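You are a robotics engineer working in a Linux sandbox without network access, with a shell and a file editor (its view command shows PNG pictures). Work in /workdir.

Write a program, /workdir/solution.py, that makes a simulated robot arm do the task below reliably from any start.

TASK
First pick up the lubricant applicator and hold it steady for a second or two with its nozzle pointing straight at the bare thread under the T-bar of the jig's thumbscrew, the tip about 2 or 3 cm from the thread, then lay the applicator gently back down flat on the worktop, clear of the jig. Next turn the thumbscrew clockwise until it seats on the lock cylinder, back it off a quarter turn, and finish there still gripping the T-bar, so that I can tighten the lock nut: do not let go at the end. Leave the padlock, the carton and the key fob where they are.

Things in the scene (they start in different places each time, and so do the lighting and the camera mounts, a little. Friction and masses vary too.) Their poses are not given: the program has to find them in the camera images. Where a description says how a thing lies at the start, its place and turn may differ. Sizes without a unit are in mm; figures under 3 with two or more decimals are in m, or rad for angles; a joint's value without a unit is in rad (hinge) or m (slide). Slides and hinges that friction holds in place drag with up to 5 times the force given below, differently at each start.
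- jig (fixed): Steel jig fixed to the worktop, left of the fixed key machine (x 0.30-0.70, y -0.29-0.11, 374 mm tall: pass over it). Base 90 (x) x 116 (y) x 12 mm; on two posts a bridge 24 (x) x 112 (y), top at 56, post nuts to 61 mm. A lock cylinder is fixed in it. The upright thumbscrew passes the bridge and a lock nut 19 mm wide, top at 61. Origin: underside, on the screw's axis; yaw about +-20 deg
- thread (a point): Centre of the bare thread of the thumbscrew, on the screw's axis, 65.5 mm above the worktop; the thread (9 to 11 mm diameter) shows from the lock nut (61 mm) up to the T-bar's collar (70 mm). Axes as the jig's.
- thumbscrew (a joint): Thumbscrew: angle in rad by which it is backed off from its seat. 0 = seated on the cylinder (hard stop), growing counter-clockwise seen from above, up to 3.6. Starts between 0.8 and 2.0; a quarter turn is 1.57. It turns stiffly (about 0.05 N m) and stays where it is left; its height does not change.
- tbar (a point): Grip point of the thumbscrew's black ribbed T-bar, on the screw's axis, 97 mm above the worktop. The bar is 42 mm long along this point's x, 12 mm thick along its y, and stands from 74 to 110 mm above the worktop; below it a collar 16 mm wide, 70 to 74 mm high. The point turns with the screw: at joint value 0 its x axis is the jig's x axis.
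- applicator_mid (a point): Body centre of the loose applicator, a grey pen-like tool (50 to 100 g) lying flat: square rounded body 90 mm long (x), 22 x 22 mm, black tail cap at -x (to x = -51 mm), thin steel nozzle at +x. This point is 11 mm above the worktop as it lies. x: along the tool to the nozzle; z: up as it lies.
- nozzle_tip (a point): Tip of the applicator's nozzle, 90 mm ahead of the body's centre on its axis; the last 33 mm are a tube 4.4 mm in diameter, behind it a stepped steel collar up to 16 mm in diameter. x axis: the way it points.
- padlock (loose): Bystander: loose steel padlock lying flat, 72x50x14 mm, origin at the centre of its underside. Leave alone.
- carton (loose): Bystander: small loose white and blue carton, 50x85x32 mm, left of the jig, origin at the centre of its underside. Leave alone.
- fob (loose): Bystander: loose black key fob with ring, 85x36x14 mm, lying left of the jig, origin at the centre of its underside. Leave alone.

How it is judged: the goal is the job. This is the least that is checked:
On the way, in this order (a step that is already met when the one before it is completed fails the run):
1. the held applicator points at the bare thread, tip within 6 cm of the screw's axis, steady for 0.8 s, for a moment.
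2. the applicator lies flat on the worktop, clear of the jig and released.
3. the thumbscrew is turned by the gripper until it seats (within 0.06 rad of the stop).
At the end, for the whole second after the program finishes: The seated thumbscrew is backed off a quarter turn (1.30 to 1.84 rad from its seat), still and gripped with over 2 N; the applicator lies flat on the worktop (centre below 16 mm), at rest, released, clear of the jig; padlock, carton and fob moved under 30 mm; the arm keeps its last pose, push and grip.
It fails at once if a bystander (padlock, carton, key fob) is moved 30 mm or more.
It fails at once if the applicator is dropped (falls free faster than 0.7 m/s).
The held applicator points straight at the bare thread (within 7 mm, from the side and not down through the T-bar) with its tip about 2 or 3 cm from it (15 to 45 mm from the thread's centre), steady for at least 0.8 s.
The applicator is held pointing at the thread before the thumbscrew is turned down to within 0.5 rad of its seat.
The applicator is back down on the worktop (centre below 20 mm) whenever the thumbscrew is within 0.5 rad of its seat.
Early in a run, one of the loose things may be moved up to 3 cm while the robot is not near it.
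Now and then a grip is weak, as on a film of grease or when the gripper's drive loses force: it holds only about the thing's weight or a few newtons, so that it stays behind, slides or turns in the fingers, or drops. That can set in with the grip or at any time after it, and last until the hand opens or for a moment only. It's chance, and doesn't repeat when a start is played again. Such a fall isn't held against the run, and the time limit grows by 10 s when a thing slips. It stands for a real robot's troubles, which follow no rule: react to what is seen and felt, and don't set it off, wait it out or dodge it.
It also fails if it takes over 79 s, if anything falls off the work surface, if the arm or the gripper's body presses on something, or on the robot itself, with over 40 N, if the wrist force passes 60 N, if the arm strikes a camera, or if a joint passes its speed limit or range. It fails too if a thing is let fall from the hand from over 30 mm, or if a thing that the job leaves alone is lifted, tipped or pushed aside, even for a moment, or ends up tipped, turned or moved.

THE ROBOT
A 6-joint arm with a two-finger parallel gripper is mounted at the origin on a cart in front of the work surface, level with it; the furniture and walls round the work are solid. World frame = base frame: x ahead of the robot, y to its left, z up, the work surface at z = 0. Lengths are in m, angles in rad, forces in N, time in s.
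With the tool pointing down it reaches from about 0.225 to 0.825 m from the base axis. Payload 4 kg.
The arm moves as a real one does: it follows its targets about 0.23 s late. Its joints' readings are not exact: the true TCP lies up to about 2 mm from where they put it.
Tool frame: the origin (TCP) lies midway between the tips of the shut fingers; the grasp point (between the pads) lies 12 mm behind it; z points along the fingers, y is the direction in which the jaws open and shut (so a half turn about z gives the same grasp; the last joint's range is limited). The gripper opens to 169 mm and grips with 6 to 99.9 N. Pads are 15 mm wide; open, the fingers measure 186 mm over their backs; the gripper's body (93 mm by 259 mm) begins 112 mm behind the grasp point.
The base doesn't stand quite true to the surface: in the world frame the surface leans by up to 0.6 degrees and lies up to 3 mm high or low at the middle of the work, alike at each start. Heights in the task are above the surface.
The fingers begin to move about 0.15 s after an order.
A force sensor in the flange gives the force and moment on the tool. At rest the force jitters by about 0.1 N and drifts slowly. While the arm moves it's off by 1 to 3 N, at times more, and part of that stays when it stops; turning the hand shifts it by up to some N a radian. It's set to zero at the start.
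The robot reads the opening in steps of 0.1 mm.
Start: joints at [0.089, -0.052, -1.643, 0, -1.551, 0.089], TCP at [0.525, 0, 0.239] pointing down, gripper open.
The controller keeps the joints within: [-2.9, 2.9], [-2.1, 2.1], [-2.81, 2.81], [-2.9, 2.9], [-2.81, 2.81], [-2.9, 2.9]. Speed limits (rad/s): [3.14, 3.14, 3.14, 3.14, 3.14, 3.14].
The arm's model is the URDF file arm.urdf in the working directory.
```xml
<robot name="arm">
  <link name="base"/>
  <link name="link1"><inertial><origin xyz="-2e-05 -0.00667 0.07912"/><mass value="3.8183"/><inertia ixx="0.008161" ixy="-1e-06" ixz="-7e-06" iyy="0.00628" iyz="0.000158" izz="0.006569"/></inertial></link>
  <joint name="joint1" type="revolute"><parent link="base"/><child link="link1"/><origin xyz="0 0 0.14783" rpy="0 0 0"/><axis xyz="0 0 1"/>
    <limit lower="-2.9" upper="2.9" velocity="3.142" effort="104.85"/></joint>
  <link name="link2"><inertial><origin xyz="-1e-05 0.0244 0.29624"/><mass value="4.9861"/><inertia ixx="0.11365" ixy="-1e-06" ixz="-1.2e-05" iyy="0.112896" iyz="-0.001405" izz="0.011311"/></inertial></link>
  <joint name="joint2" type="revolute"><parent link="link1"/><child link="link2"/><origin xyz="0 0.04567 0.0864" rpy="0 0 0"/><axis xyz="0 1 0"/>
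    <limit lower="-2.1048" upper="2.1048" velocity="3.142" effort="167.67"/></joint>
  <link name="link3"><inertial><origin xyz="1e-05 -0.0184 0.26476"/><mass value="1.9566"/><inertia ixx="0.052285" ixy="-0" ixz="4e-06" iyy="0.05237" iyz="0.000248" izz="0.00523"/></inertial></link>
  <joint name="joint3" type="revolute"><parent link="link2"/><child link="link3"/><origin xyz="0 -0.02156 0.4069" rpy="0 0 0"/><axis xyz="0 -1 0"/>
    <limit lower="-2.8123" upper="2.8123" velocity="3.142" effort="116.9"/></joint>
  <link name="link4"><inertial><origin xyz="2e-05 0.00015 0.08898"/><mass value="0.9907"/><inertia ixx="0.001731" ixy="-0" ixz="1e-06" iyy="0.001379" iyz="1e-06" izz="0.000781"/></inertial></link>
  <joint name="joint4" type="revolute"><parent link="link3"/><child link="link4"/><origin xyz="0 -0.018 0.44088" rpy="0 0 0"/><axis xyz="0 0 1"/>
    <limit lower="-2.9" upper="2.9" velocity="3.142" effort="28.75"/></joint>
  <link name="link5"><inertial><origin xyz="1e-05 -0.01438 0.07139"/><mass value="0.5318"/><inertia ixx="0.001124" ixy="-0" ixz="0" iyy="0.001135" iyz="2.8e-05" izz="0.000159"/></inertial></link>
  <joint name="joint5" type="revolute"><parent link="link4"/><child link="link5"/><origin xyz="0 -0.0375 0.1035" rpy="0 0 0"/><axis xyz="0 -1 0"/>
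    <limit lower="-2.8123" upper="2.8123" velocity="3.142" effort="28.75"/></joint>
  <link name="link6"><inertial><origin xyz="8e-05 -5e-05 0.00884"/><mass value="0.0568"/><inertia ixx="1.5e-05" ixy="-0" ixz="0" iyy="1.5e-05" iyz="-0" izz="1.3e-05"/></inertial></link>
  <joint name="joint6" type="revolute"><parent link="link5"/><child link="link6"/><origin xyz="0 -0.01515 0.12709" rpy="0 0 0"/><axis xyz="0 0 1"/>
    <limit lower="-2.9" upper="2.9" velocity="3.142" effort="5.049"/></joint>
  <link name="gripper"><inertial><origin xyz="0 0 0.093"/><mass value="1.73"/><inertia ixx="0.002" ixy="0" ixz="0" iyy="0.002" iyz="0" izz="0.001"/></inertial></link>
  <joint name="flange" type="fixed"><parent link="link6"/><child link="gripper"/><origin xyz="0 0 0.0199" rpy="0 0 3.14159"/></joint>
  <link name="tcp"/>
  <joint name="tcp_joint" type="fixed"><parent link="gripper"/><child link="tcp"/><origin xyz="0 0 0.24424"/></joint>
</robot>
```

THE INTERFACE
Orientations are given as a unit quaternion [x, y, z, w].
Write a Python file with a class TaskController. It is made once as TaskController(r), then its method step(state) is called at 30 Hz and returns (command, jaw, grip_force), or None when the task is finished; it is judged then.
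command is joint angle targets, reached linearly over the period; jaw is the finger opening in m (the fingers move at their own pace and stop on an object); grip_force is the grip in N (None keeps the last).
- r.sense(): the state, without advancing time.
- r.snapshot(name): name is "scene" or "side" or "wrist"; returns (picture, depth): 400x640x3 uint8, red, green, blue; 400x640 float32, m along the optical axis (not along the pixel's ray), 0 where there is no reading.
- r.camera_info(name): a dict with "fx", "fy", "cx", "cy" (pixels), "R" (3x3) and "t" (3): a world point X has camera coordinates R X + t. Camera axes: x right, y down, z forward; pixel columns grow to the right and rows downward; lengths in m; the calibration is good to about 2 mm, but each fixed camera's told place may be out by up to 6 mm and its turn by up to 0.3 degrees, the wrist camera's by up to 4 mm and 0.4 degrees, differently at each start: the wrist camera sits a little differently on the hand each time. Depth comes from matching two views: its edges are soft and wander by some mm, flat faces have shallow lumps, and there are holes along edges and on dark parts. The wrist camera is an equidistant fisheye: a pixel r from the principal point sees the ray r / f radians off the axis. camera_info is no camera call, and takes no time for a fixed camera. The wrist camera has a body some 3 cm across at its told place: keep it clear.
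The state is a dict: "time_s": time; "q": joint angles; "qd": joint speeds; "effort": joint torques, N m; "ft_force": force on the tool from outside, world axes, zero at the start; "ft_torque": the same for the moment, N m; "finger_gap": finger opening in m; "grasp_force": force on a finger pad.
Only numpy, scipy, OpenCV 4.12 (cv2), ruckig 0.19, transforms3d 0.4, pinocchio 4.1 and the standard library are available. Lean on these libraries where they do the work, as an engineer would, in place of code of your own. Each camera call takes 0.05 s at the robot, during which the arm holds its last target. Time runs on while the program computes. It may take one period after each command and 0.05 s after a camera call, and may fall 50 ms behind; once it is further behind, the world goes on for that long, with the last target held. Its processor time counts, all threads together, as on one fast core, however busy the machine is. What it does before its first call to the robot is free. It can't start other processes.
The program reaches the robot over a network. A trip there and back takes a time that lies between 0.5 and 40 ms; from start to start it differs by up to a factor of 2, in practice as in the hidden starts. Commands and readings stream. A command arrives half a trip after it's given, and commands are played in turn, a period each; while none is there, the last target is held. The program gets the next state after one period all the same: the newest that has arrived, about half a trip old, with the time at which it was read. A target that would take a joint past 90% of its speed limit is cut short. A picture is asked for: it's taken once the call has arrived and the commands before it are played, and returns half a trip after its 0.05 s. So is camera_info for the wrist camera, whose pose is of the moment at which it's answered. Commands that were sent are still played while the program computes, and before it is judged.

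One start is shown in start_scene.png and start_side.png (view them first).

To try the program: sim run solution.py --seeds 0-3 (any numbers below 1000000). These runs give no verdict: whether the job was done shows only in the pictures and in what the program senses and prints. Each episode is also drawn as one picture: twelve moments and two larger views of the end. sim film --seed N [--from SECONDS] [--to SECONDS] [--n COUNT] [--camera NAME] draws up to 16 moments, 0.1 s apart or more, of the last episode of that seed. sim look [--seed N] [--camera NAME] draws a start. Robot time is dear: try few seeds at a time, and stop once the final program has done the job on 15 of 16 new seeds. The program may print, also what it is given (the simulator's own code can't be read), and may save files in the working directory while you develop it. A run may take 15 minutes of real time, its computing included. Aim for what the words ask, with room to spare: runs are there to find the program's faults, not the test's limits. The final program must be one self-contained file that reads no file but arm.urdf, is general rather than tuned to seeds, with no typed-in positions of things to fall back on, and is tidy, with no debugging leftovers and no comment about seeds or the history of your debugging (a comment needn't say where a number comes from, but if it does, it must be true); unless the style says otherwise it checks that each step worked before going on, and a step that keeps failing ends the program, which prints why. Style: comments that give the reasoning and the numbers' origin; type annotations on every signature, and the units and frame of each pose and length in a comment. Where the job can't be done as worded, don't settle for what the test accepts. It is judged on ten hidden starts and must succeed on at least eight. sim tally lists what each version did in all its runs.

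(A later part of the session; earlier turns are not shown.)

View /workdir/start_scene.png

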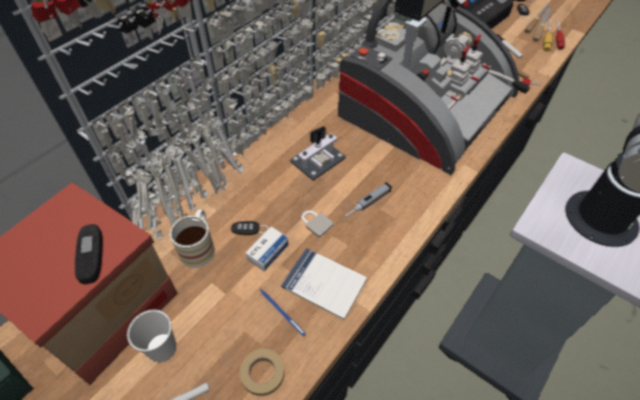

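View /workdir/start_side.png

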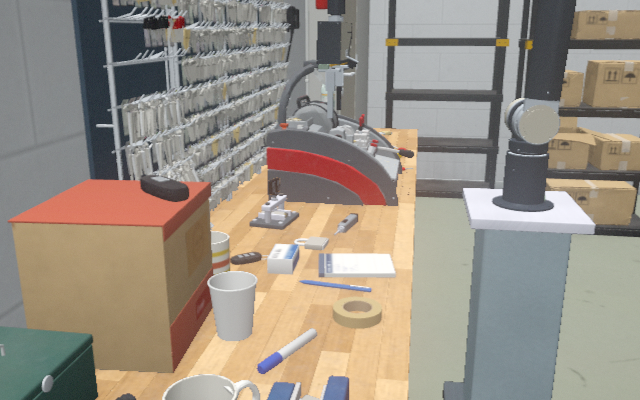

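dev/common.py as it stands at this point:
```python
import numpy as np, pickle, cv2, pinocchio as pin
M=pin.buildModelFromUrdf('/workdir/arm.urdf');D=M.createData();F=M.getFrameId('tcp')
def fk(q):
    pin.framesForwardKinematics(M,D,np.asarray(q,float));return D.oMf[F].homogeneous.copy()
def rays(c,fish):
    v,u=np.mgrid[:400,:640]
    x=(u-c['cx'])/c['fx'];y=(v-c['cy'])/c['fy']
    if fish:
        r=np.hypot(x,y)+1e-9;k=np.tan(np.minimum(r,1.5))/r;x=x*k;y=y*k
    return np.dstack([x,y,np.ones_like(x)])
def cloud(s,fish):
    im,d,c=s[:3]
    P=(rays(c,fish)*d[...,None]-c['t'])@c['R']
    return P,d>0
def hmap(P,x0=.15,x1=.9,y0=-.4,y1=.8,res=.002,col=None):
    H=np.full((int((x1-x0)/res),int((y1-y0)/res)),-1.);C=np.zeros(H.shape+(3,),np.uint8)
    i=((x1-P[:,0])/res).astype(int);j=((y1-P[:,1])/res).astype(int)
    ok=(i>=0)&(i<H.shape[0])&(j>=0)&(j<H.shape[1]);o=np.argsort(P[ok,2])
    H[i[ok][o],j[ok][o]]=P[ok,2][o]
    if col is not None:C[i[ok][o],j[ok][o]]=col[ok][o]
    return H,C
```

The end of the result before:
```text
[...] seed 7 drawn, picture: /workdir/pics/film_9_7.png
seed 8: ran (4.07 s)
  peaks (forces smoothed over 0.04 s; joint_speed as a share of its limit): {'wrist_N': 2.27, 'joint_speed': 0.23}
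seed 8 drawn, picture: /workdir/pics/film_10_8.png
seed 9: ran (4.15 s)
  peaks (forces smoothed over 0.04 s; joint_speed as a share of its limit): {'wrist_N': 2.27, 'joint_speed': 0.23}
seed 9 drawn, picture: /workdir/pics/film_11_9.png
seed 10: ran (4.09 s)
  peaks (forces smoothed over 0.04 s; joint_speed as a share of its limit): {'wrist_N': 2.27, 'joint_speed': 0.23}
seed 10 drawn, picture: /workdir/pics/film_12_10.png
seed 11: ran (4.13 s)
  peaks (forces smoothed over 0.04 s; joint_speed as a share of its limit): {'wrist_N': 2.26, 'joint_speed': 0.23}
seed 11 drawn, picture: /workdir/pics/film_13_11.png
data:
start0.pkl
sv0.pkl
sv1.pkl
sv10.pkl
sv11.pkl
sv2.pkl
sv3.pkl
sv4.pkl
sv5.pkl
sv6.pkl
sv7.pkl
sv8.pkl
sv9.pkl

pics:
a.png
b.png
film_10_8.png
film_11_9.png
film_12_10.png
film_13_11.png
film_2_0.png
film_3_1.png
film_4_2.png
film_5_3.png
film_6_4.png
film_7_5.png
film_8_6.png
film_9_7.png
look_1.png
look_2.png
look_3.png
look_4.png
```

```bash
cd /workdir/dev; cat > b.py <<'E'
from common import *
ims=[];hs=[]
for s in range(12):
    d=pickle.load(open(f'../data/sv{s}.pkl','rb'))
    ims.append(d['w1'][0][...,::-1])
    P,ok=cloud(d['w1'],1);k=ok&(P[...,2]<.22)
    H,C=hmap(P[k],.25,.8,.05,.6,.002,d['w1'][0][k]);C=C[...,::-1].copy()
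    for x in(.3,.4,.5,.6,.7):C[int((.8-x)/.002),::3]=255
    for y in(.1,.2,.3,.4,.5):C[::3,int((.6-y)/.002)]=255
    hs.append(C)
    T=fk(d['w1'][3]['q']);c=d['w1'][2]
    print(s,np.round(T[:3,:3].T@(-c['R'].T@c['t']-T[:3,3]),4),np.round(T[:3,3],4),np.round(d['log'][-1][0]['q']-d['log'][-1][1],4),round(c['fx'],1),round(c['cx'],1),round(c['cy'],1))
cv2.imwrite('../pics/a.png',np.vstack([np.hstack(ims[i:i+3]) for i in range(0,12,3)]))
cv2.imwrite('../pics/b.png',cv2.resize(np.vstack([np.hstack(hs[i:i+4]) for i in range(0,12,4)]),None,fx=1.5,fy=1.5))
np.set_printoptions(linewidth=200,precision=4,suppress=True)
for st,q in d['log'][::2]:print(round(st['time_s'],3),q[0].round(4),st['q'][0].round(4),st['qd'][0].round(3),st['ft_force'],st['ft_torque'])
E
python3 b.py
```

View /workdir/pics/a.png

View /workdir/pics/b.png

View /workdir/pics/film_13_11.png

```text
0 [ 0.081   0.0186 -0.2243] [0.4704 0.3193 0.2402] [-0.0012 -0.0005 -0.     -0.0005 -0.0001 -0.001 ] 309.7 318.7 205.5
1 [ 0.0809  0.0186 -0.2242] [0.4705 0.3193 0.2403] [-0.0012 -0.0006 -0.0001 -0.0005 -0.0001 -0.0011] 309.7 318.7 205.5
2 [ 0.081   0.0186 -0.2243] [0.4704 0.3193 0.2402] [-0.0012 -0.0005 -0.0001 -0.0005 -0.0001 -0.001 ] 309.7 318.7 205.5
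3 [ 0.081   0.0186 -0.2243] [0.4704 0.3193 0.2403] [-0.0012 -0.0006 -0.0001 -0.0005 -0.0001 -0.0011] 309.7 318.7 205.5
4 [ 0.0809  0.0186 -0.2242] [0.4704 0.3193 0.2403] [-0.0012 -0.0005 -0.     -0.0005 -0.0001 -0.0011] 309.7 318.7 205.5
5 [ 0.081   0.0186 -0.2243] [0.4704 0.3193 0.2402] [-0.0012 -0.0005 -0.0001 -0.0006 -0.0001 -0.001 ] 309.7 318.7 205.5
6 [ 0.081   0.0186 -0.2242] [0.4704 0.3193 0.2403] [-0.0012 -0.0005 -0.0001 -0.0005 -0.0001 -0.001 ] 309.7 318.7 205.5
7 [ 0.0809  0.0186 -0.2243] [0.4704 0.3193 0.2402] [-0.0012 -0.0005 -0.     -0.0005 -0.0001 -0.0011] 309.7 318.7 205.5
8 [ 0.081   0.0186 -0.2243] [0.4704 0.3193 0.2403] [-0.0012 -0.0005 -0.     -0.0006 -0.0001 -0.001 ] 309.7 318.7 205.5
9 [ 0.0809  0.0186 -0.2242] [0.4704 0.3193 0.2403] [-0.0012 -0.0006 -0.0001 -0.0005 -0.0001 -0.0011] 309.7 318.7 205.5
10 [ 0.081   0.0186 -0.2243] [0.4704 0.3193 0.2402] [-0.0012 -0.0005 -0.0001 -0.0005 -0.0001 -0.001 ] 309.7 318.7 205.5
11 [ 0.081   0.0186 -0.2242] [0.4704 0.3193 0.2403] [-0.0012 -0.0005 -0.0001 -0.0005 -0.0001 -0.0011] 309.7 318.7 205.5
0.0 0.0904 0.0903 0.0 [0. 0. 0.] [ 0.0035 -0.0064 -0.0057]
0.308 0.0925 0.0903 -0.001 [-0.1617 -0.1111 -0.1072] [0.0011 0.0032 0.0013]
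0.375 0.0988 0.0903 0.0 [0.0966 0.3042 0.1627] [ 0.0007  0.0058 -0.0023]
0.442 0.109 0.0904 0.006 [ 0.2628 -0.4613 -0.3126] [-0.0036 -0.0086 -0.0005]
0.508 0.1216 0.091 0.013 [ 0.9494 -0.9883 -1.6911] [ 0.0091 -0.1002 -0.0019]
0.575 0.1343 0.0928 0.076 [ 0.9617 -2.7694 -2.4766] [-0.3011 -0.0215 -0.0111]
0.642 0.1445 0.0998 0.124 [ 0.881   0.1597 -2.271 ] [-0.0563 -0.0408 -0.0087]
0.708 0.1508 0.1093 0.156 [ 0.3544 -1.0405 -1.5772] [-0.0088 -0.0299 -0.0067]
0.775 0.1529 0.1201 0.166 [ 1.416   0.1248 -0.4935] [ 0.0282 -0.0045  0.0006]
0.842 0.1531 0.1314 0.173 [ 0.8502 -1.4143  1.045 ] [-0.0053 -0.0032  0.0008]
0.908 0.1551 0.142 0.098 [-0.336   1.3356  0.8957] [0.1593 0.0328 0.0121]
0.975 0.162 0.1473 0.063 [ 0.1714 -0.1655  1.0765] [0.0571 0.0401 0.0024]
1.042 0.1758 0.1507 0.044 [-0.5568  0.0638  0.6842] [0.0112 0.0258 0.0077]
1.108 0.1974 0.1538 0.05 [-1.4981  0.0854  0.2275] [-0.0127  0.03    0.007 ]
1.175 0.2268 0.1574 0.058 [-0.1401 -0.3519 -0.0558] [-0.0033  0.0232  0.0021]
1.242 0.2635 0.1655 0.188 [-0.9051  0.1121  0.6194] [-0.058   0.0164  0.0005]
1.308 0.3064 0.1808 0.279 [-0.7258 -1.6454  1.0169] [-0.1353  0.0546 -0.006 ]
1.375 0.3537 0.2027 0.376 [-0.8307 -2.9603 -0.2867] [-0.1316  0.0001  0.0004]
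1.442 0.4037 0.231 0.473 [ 0.2875 -4.1133 -0.7083] [-0.1256  0.0007  0.0025]
1.508 0.4542 0.2655 0.56 [ 1.232  -1.4096  0.004 ] [-0.1182 -0.0336  0.0021]
1.575 0.5031 0.3054 0.633 [-1.1972 -2.8092  2.0512] [-0.0907 -0.0423 -0.0166]
1.642 0.5484 0.3493 0.682 [-0.0952 -0.4533  0.8615] [-0.0644 -0.0359 -0.0031]
1.708 0.5884 0.3958 0.707 [-1.2297 -0.6124  0.0799] [-0.0245 -0.0274 -0.0054]
1.775 0.6216 0.443 0.705 [1.2519 0.6262 1.9261] [ 0.0139 -0.0412 -0.0108]
1.842 0.6471 0.4895 0.69 [ 1.8652 -3.0837  0.253 ] [ 0.0344 -0.0453 -0.0047]
1.908 0.6647 0.5349 0.649 [ 1.345   0.4586 -0.8316] [ 0.0912 -0.0153 -0.0127]
1.975 0.6749 0.5734 0.536 [ 0.5162  1.3722 -0.9996] [ 0.1125  0.0016 -0.0021]
2.042 0.679 0.606 0.44 [0.8315 1.0749 0.493 ] [ 0.1566  0.0198 -0.0075]
2.108 0.6797 0.6319 0.337 [-0.0121  1.4774  1.8074] [ 0.1638  0.0291 -0.0064]
2.175 0.6797 0.6509 0.234 [ 0.287   0.5153 -1.2155] [ 0.1549  0.0586 -0.0104]
2.242 0.6797 0.6634 0.143 [-0.7644  0.2258  0.0609] [ 0.116   0.0491 -0.0083]
2.308 0.6797 0.6707 0.08 [-0.65   -1.0856  0.5866] [ 0.0775  0.0213 -0.0042]
2.375 0.6797 0.6748 0.043 [ 0.8888 -0.0386  0.2473] [ 0.0504  0.0229 -0.0056]
2.442 0.6797 0.6768 0.022 [ 0.2929 -0.0377  1.0627] [0.028  0.0088 0.0001]
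2.508 0.6797 0.6778 0.01 [ 0.1943 -0.1468  1.0804] [ 0.0181 -0.0019 -0.0036]
2.575 0.6797 0.6783 0.005 [ 0.0354 -0.6559  0.8025] [ 0.014  -0.0012 -0.0034]
```

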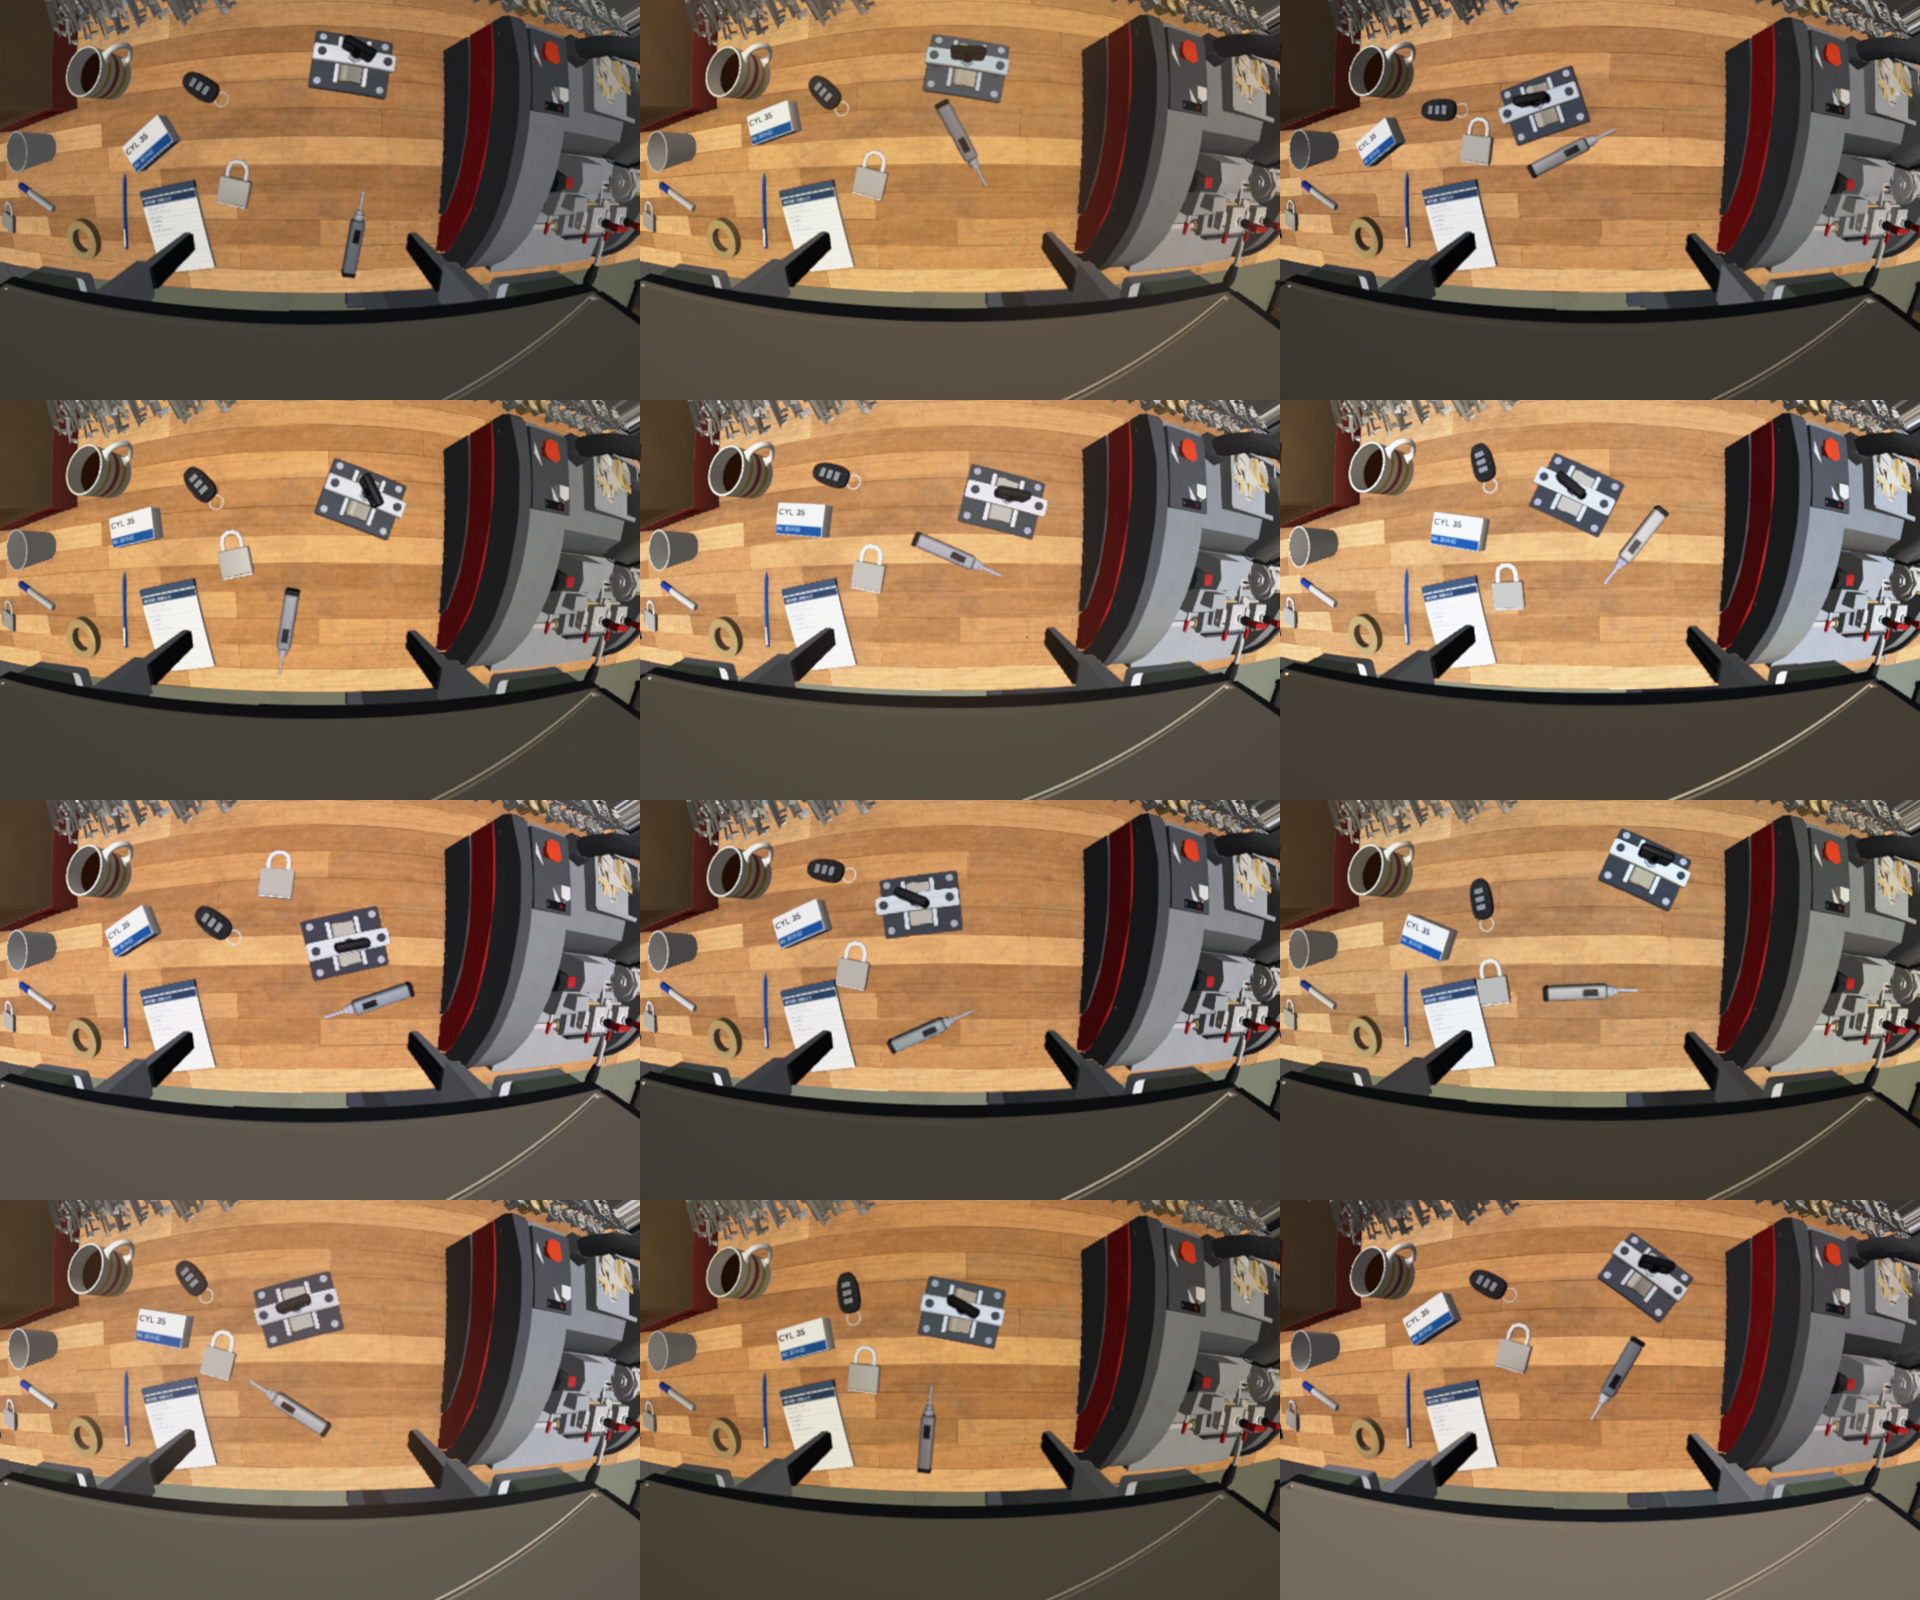

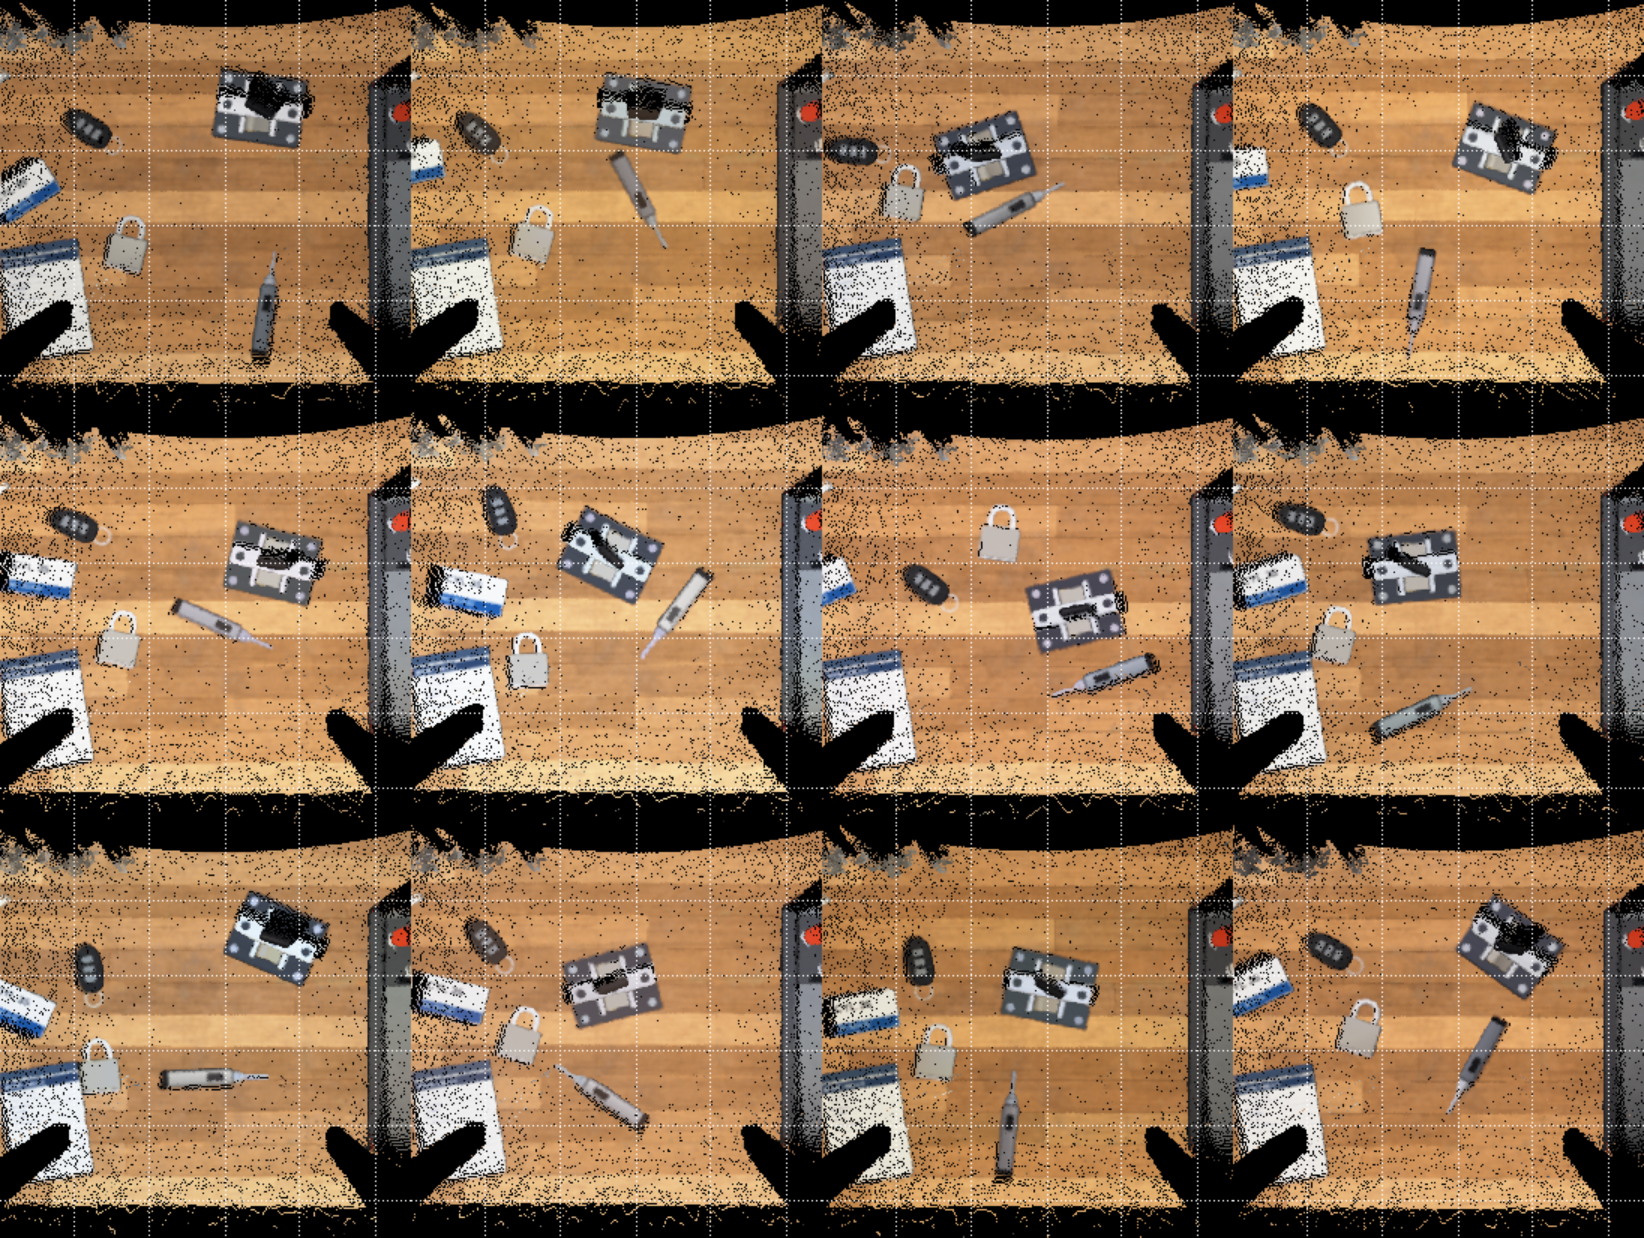

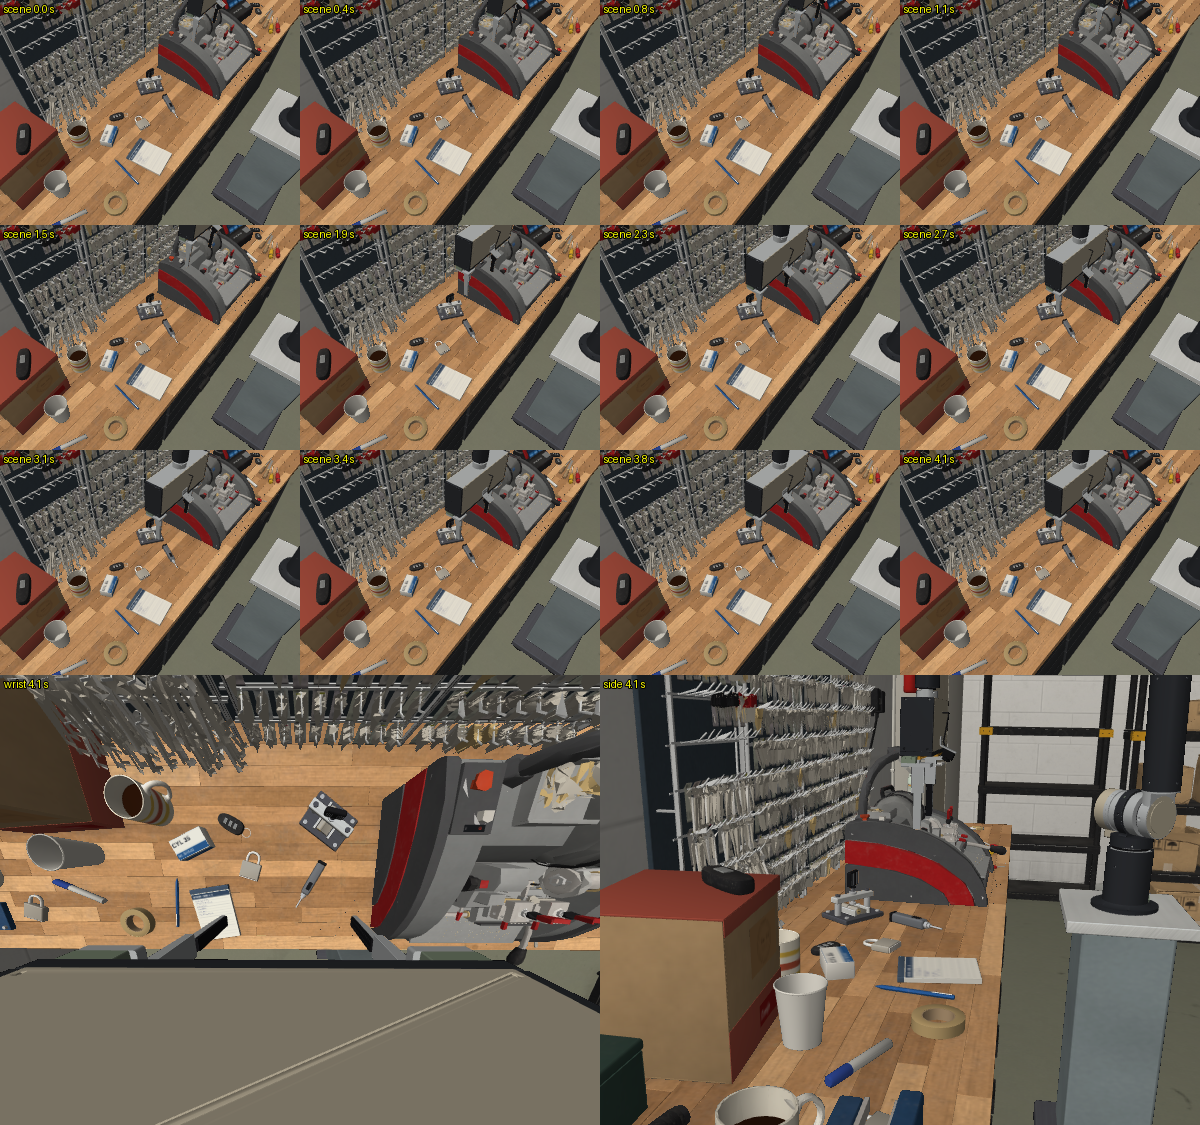

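```bash
cd /workdir/dev; cat > c.py <<'E'
from common import *
np.set_printoptions(linewidth=220,precision=4,suppress=True)
def plane(P):
    k=(np.abs(P[:,2])<.02)&(P[:,0]>.3)&(P[:,0]<.72)&(P[:,1]>.14)&(P[:,1]<.5);P=P[k]
    A=np.c_[P[:,0]-.5,P[:,1]-.3,np.ones(len(P))];k=np.ones(len(P),bool)
    for t in(.01,.005,.003,.003):
        c=np.linalg.lstsq(A[k],P[k,2],rcond=None)[0];r=P[:,2]-A@c;k=np.abs(r)<t
    return c,r[k].std()
allP=[];tp=[]
for s in range(12):
    d=pickle.load(open(f'../data/sv{s}.pkl','rb'))
    o=[]
    for n in('w1','scene'):
        P,ok=cloud(d[n],n=='w1');c,sd=plane(P[ok]);o.append((c*1000).round(1));o.append(round(sd*1000,2))
        if n=='w1':
            allP.append(P[ok]-[0,0,c[2]]);T=fk(d[n][3]['q']);Q=(P-T[:3,3])@T[:3,:3]
            if s<2:
                z=cv2.applyColorMap(np.clip((Q[...,2]+.13)/.15*255,0,255).astype(np.uint8),cv2.COLORMAP_TURBO);z[~ok]=0
                r=P[...,2]-(P[...,0]-.5)*c[0]-(P[...,1]-.3)*c[1]-c[2]
                h=cv2.applyColorMap(np.clip((r+.005)/.03*255,0,255).astype(np.uint8),cv2.COLORMAP_TURBO);h[~ok]=0
                tp.append(np.hstack([z,h]))
    print(s,*o,d['log'][0][0]['q'])
cv2.imwrite('../pics/a.png',cv2.resize(np.vstack(tp),None,fx=1.5,fy=1.5,interpolation=0))
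P=np.vstack(allP)
print('machine: rows x, cols y=.14..0.0')
for x in np.arange(.3,.74,.02):
    print(round(x,2),[int(1000*np.percentile(P[k,2],97)) if (k:=(np.abs(P[:,0]-x)<.01)&(np.abs(P[:,1]-y)<.005)).sum()>20 else -1 for y in np.arange(.135,0,-.01)])
Ps=[]
for s in range(12):
    d=pickle.load(open(f'../data/sv{s}.pkl','rb'))
    P,ok=cloud(d['scene'],0);Ps.append(P[ok])
P=np.vstack(Ps)
print('rack: rows z, cols y')
for z in np.arange(.05,.5,.03):
    print(round(z,2),[int(1000*np.percentile(P[k,0],2)) if (k:=(np.abs(P[:,2]-z)<.015)&(np.abs(P[:,1]-y)<.025)&(P[:,0]>.71)).sum()>20 else -1 for y in np.arange(.55,.1,-.05)])
d=pickle.load(open(f'../data/sv11.pkl','rb'))
cv2.imwrite('../pics/b.png',cv2.resize(np.vstack([d['scene1'][0][:200,160:480,::-1],d['w1'][0][120:320,160:480,::-1]]),None,fx=3.5,fy=3.5,interpolation=cv2.INTER_CUBIC))
E
python3 c.py
```

View /workdir/pics/a.png

View /workdir/pics/b.png

```text
0 [-6.9 10.1 -0.6] 0.91 [-5.3  8.5 -2.5] 1.49 [ 0.0903 -0.0525 -1.6453  0.0035 -1.5507  0.0886]
1 [-7.4  6.1  0.4] 0.91 [-0.8  8.7 -3. ] 1.5 [ 0.0903 -0.0525 -1.6453  0.0035 -1.5507  0.0887]
2 [-5.5  1.8 -1.6] 0.91 [  1.4   9.6 -10.4] 1.51 [ 0.0903 -0.0525 -1.6453  0.0035 -1.5508  0.0887]
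3 [-7.6  7.8 -1. ] 0.91 [ 2.3  1.8 -1.1] 1.49 [ 0.0903 -0.0525 -1.6453  0.0035 -1.5507  0.0887]
4 [-7.8  6.1 -4.5] 0.92 [-2.5  3.6  3.2] 1.49 [ 0.0903 -0.0525 -1.6453  0.0035 -1.5507  0.0887]
5 [-5.4  4.6 -4.8] 0.91 [-1.8  2.6  3.2] 1.5 [ 0.0903 -0.0525 -1.6453  0.0035 -1.5507  0.0886]
6 [-7.9  6.9  2. ] 0.91 [ 1.7  5.7 -0.5] 1.51 [ 0.0903 -0.0525 -1.6453  0.0035 -1.5508  0.0887]
7 [-9.8  3.4 -0.7] 0.91 [-0.4  5.2 -3.3] 1.51 [ 0.0903 -0.0525 -1.6453  0.0035 -1.5507  0.0886]
8 [-6.8  1.3  0.3] 0.9 [0.1 1.1 0.4] 1.5 [ 0.0903 -0.0525 -1.6454  0.0035 -1.5507  0.0887]
9 [-1.4  3.5 -0.3] 0.91 [0.1 8.6 0.2] 1.51 [ 0.0903 -0.0525 -1.6453  0.0035 -1.5508  0.0887]
10 [-5.8  8.  -3.4] 0.92 [1.2 8.6 0.7] 1.5 [ 0.0903 -0.0525 -1.6453  0.0035 -1.5507  0.0886]
11 [-6.9 -1.  -3.7] 0.91 [-2.7  2.7 -2.1] 1.51 [ 0.0903 -0.0525 -1.6454  0.0034 -1.5507  0.0887]
machine: rows x, cols y=.14..0.0
0.3 [2, 3, 14, 13, -1, -1, -1, -1, -1, -1, -1, 37, 15, 6]
0.32 [10, 32, 40, -1, -1, -1, -1, -1, -1, 40, 30, 30, 28, 29]
0.34 [44, -1, -1, -1, -1, -1, -1, -1, 109, 77, 55, 65, 66, 66]
0.36 [-1, -1, 60, 64, 97, 136, 95, 89, 89, 88, 86, 82, 77, 74]
0.38 [45, 97, 113, 118, 123, 118, 112, 111, 112, 110, 112, 109, 124, 124]
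0.4 [23, 129, 126, 132, 137, 134, 127, 127, 127, 127, 129, 178, 174, 163]
0.42 [1, 1, 128, 146, 151, 146, 140, 140, 141, 141, 142, 143, 294, 147]
0.44 [1, 1, 149, 158, 164, 162, 153, 153, 154, 153, 153, 153, 144, 132]
0.46 [1, 1, 155, 169, 172, 169, 161, 161, 161, 162, 162, 162, 153, 143]
0.48 [358, 1, 151, 176, 180, 177, 170, 170, 171, 170, 171, 170, 161, 151]
0.5 [1, 1, 166, 184, 187, 184, 176, 176, 176, 177, 177, 177, 179, 179]
0.52 [0, 1, 153, 189, 192, 189, 182, 183, 183, 183, 182, 182, 179, 178]
0.54 [0, 0, 172, 193, 196, 193, 187, 187, 187, 187, 187, 187, 179, 170]
0.56 [0, 0, 166, 197, 200, 198, 191, 191, 191, 191, 191, 190, 185, 183]
0.58 [0, 0, 156, 200, 202, 200, 199, 202, 201, 201, 199, 197, 189, 188]
0.6 [0, 0, 87, 202, 204, 202, 201, 204, 207, 209, 208, 201, 193, 192]
0.62 [0, 0, 184, 202, 204, 203, 200, 200, 207, 208, 207, 201, 193, 191]
0.64 [0, 0, 193, 202, 204, 202, 213, 214, 214, 203, 200, 200, 193, 196]
0.66 [0, 0, 183, 199, 203, 201, 213, 214, 214, 206, 200, 230, 263, 282]
0.68 [0, 0, 169, 196, 201, 200, 200, 200, 200, 199, 199, 220, 256, 275]
0.7 [0, 0, 0, 175, 171, 181, 177, 177, 179, 178, 179, 182, 179, 191]
0.72 [0, 0, 0, 0, 0, 0, 107, 119, 131, -1, -1, -1, -1, -1]
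rack: rows z, cols y
0.05 [748, 736, 738, 769, 774, 773, 774, 774, 769]
0.08 [744, 746, 744, 768, 772, 773, 772, 772, 769]
0.11 [738, 739, 740, 773, 777, 773, 777, 770, 775]
0.14 [749, 745, 748, 771, 775, 771, 774, 769, 777]
0.17 [760, 759, 761, 778, 781, 783, 781, 780, 776]
0.2 [766, 768, 769, 773, 775, 779, 774, 775, 772]
0.23 [779, 776, 782, 781, 778, 779, 780, 783, 778]
0.26 [777, 772, 779, 777, 772, 774, 773, 771, 772]
0.29 [775, 775, 779, 787, 782, 785, 786, 782, 781]
0.32 [777, 776, 781, 782, 774, 776, 776, 775, 772]
0.35 [779, 776, 795, 777, 775, 778, 780, 775, 776]
0.38 [803, 800, 797, 771, 771, 775, 774, 772, 772]
0.41 [801, 798, 790, 772, 772, 773, 770, 769, -1]
0.44 [776, 774, 771, 780, 784, 780, 781, -1, -1]
0.47 [765, 767, 765, 770, 772, -1, -1, -1, -1]
0.5 [768, 767, 764, -1, -1, -1, -1, -1, -1]
```

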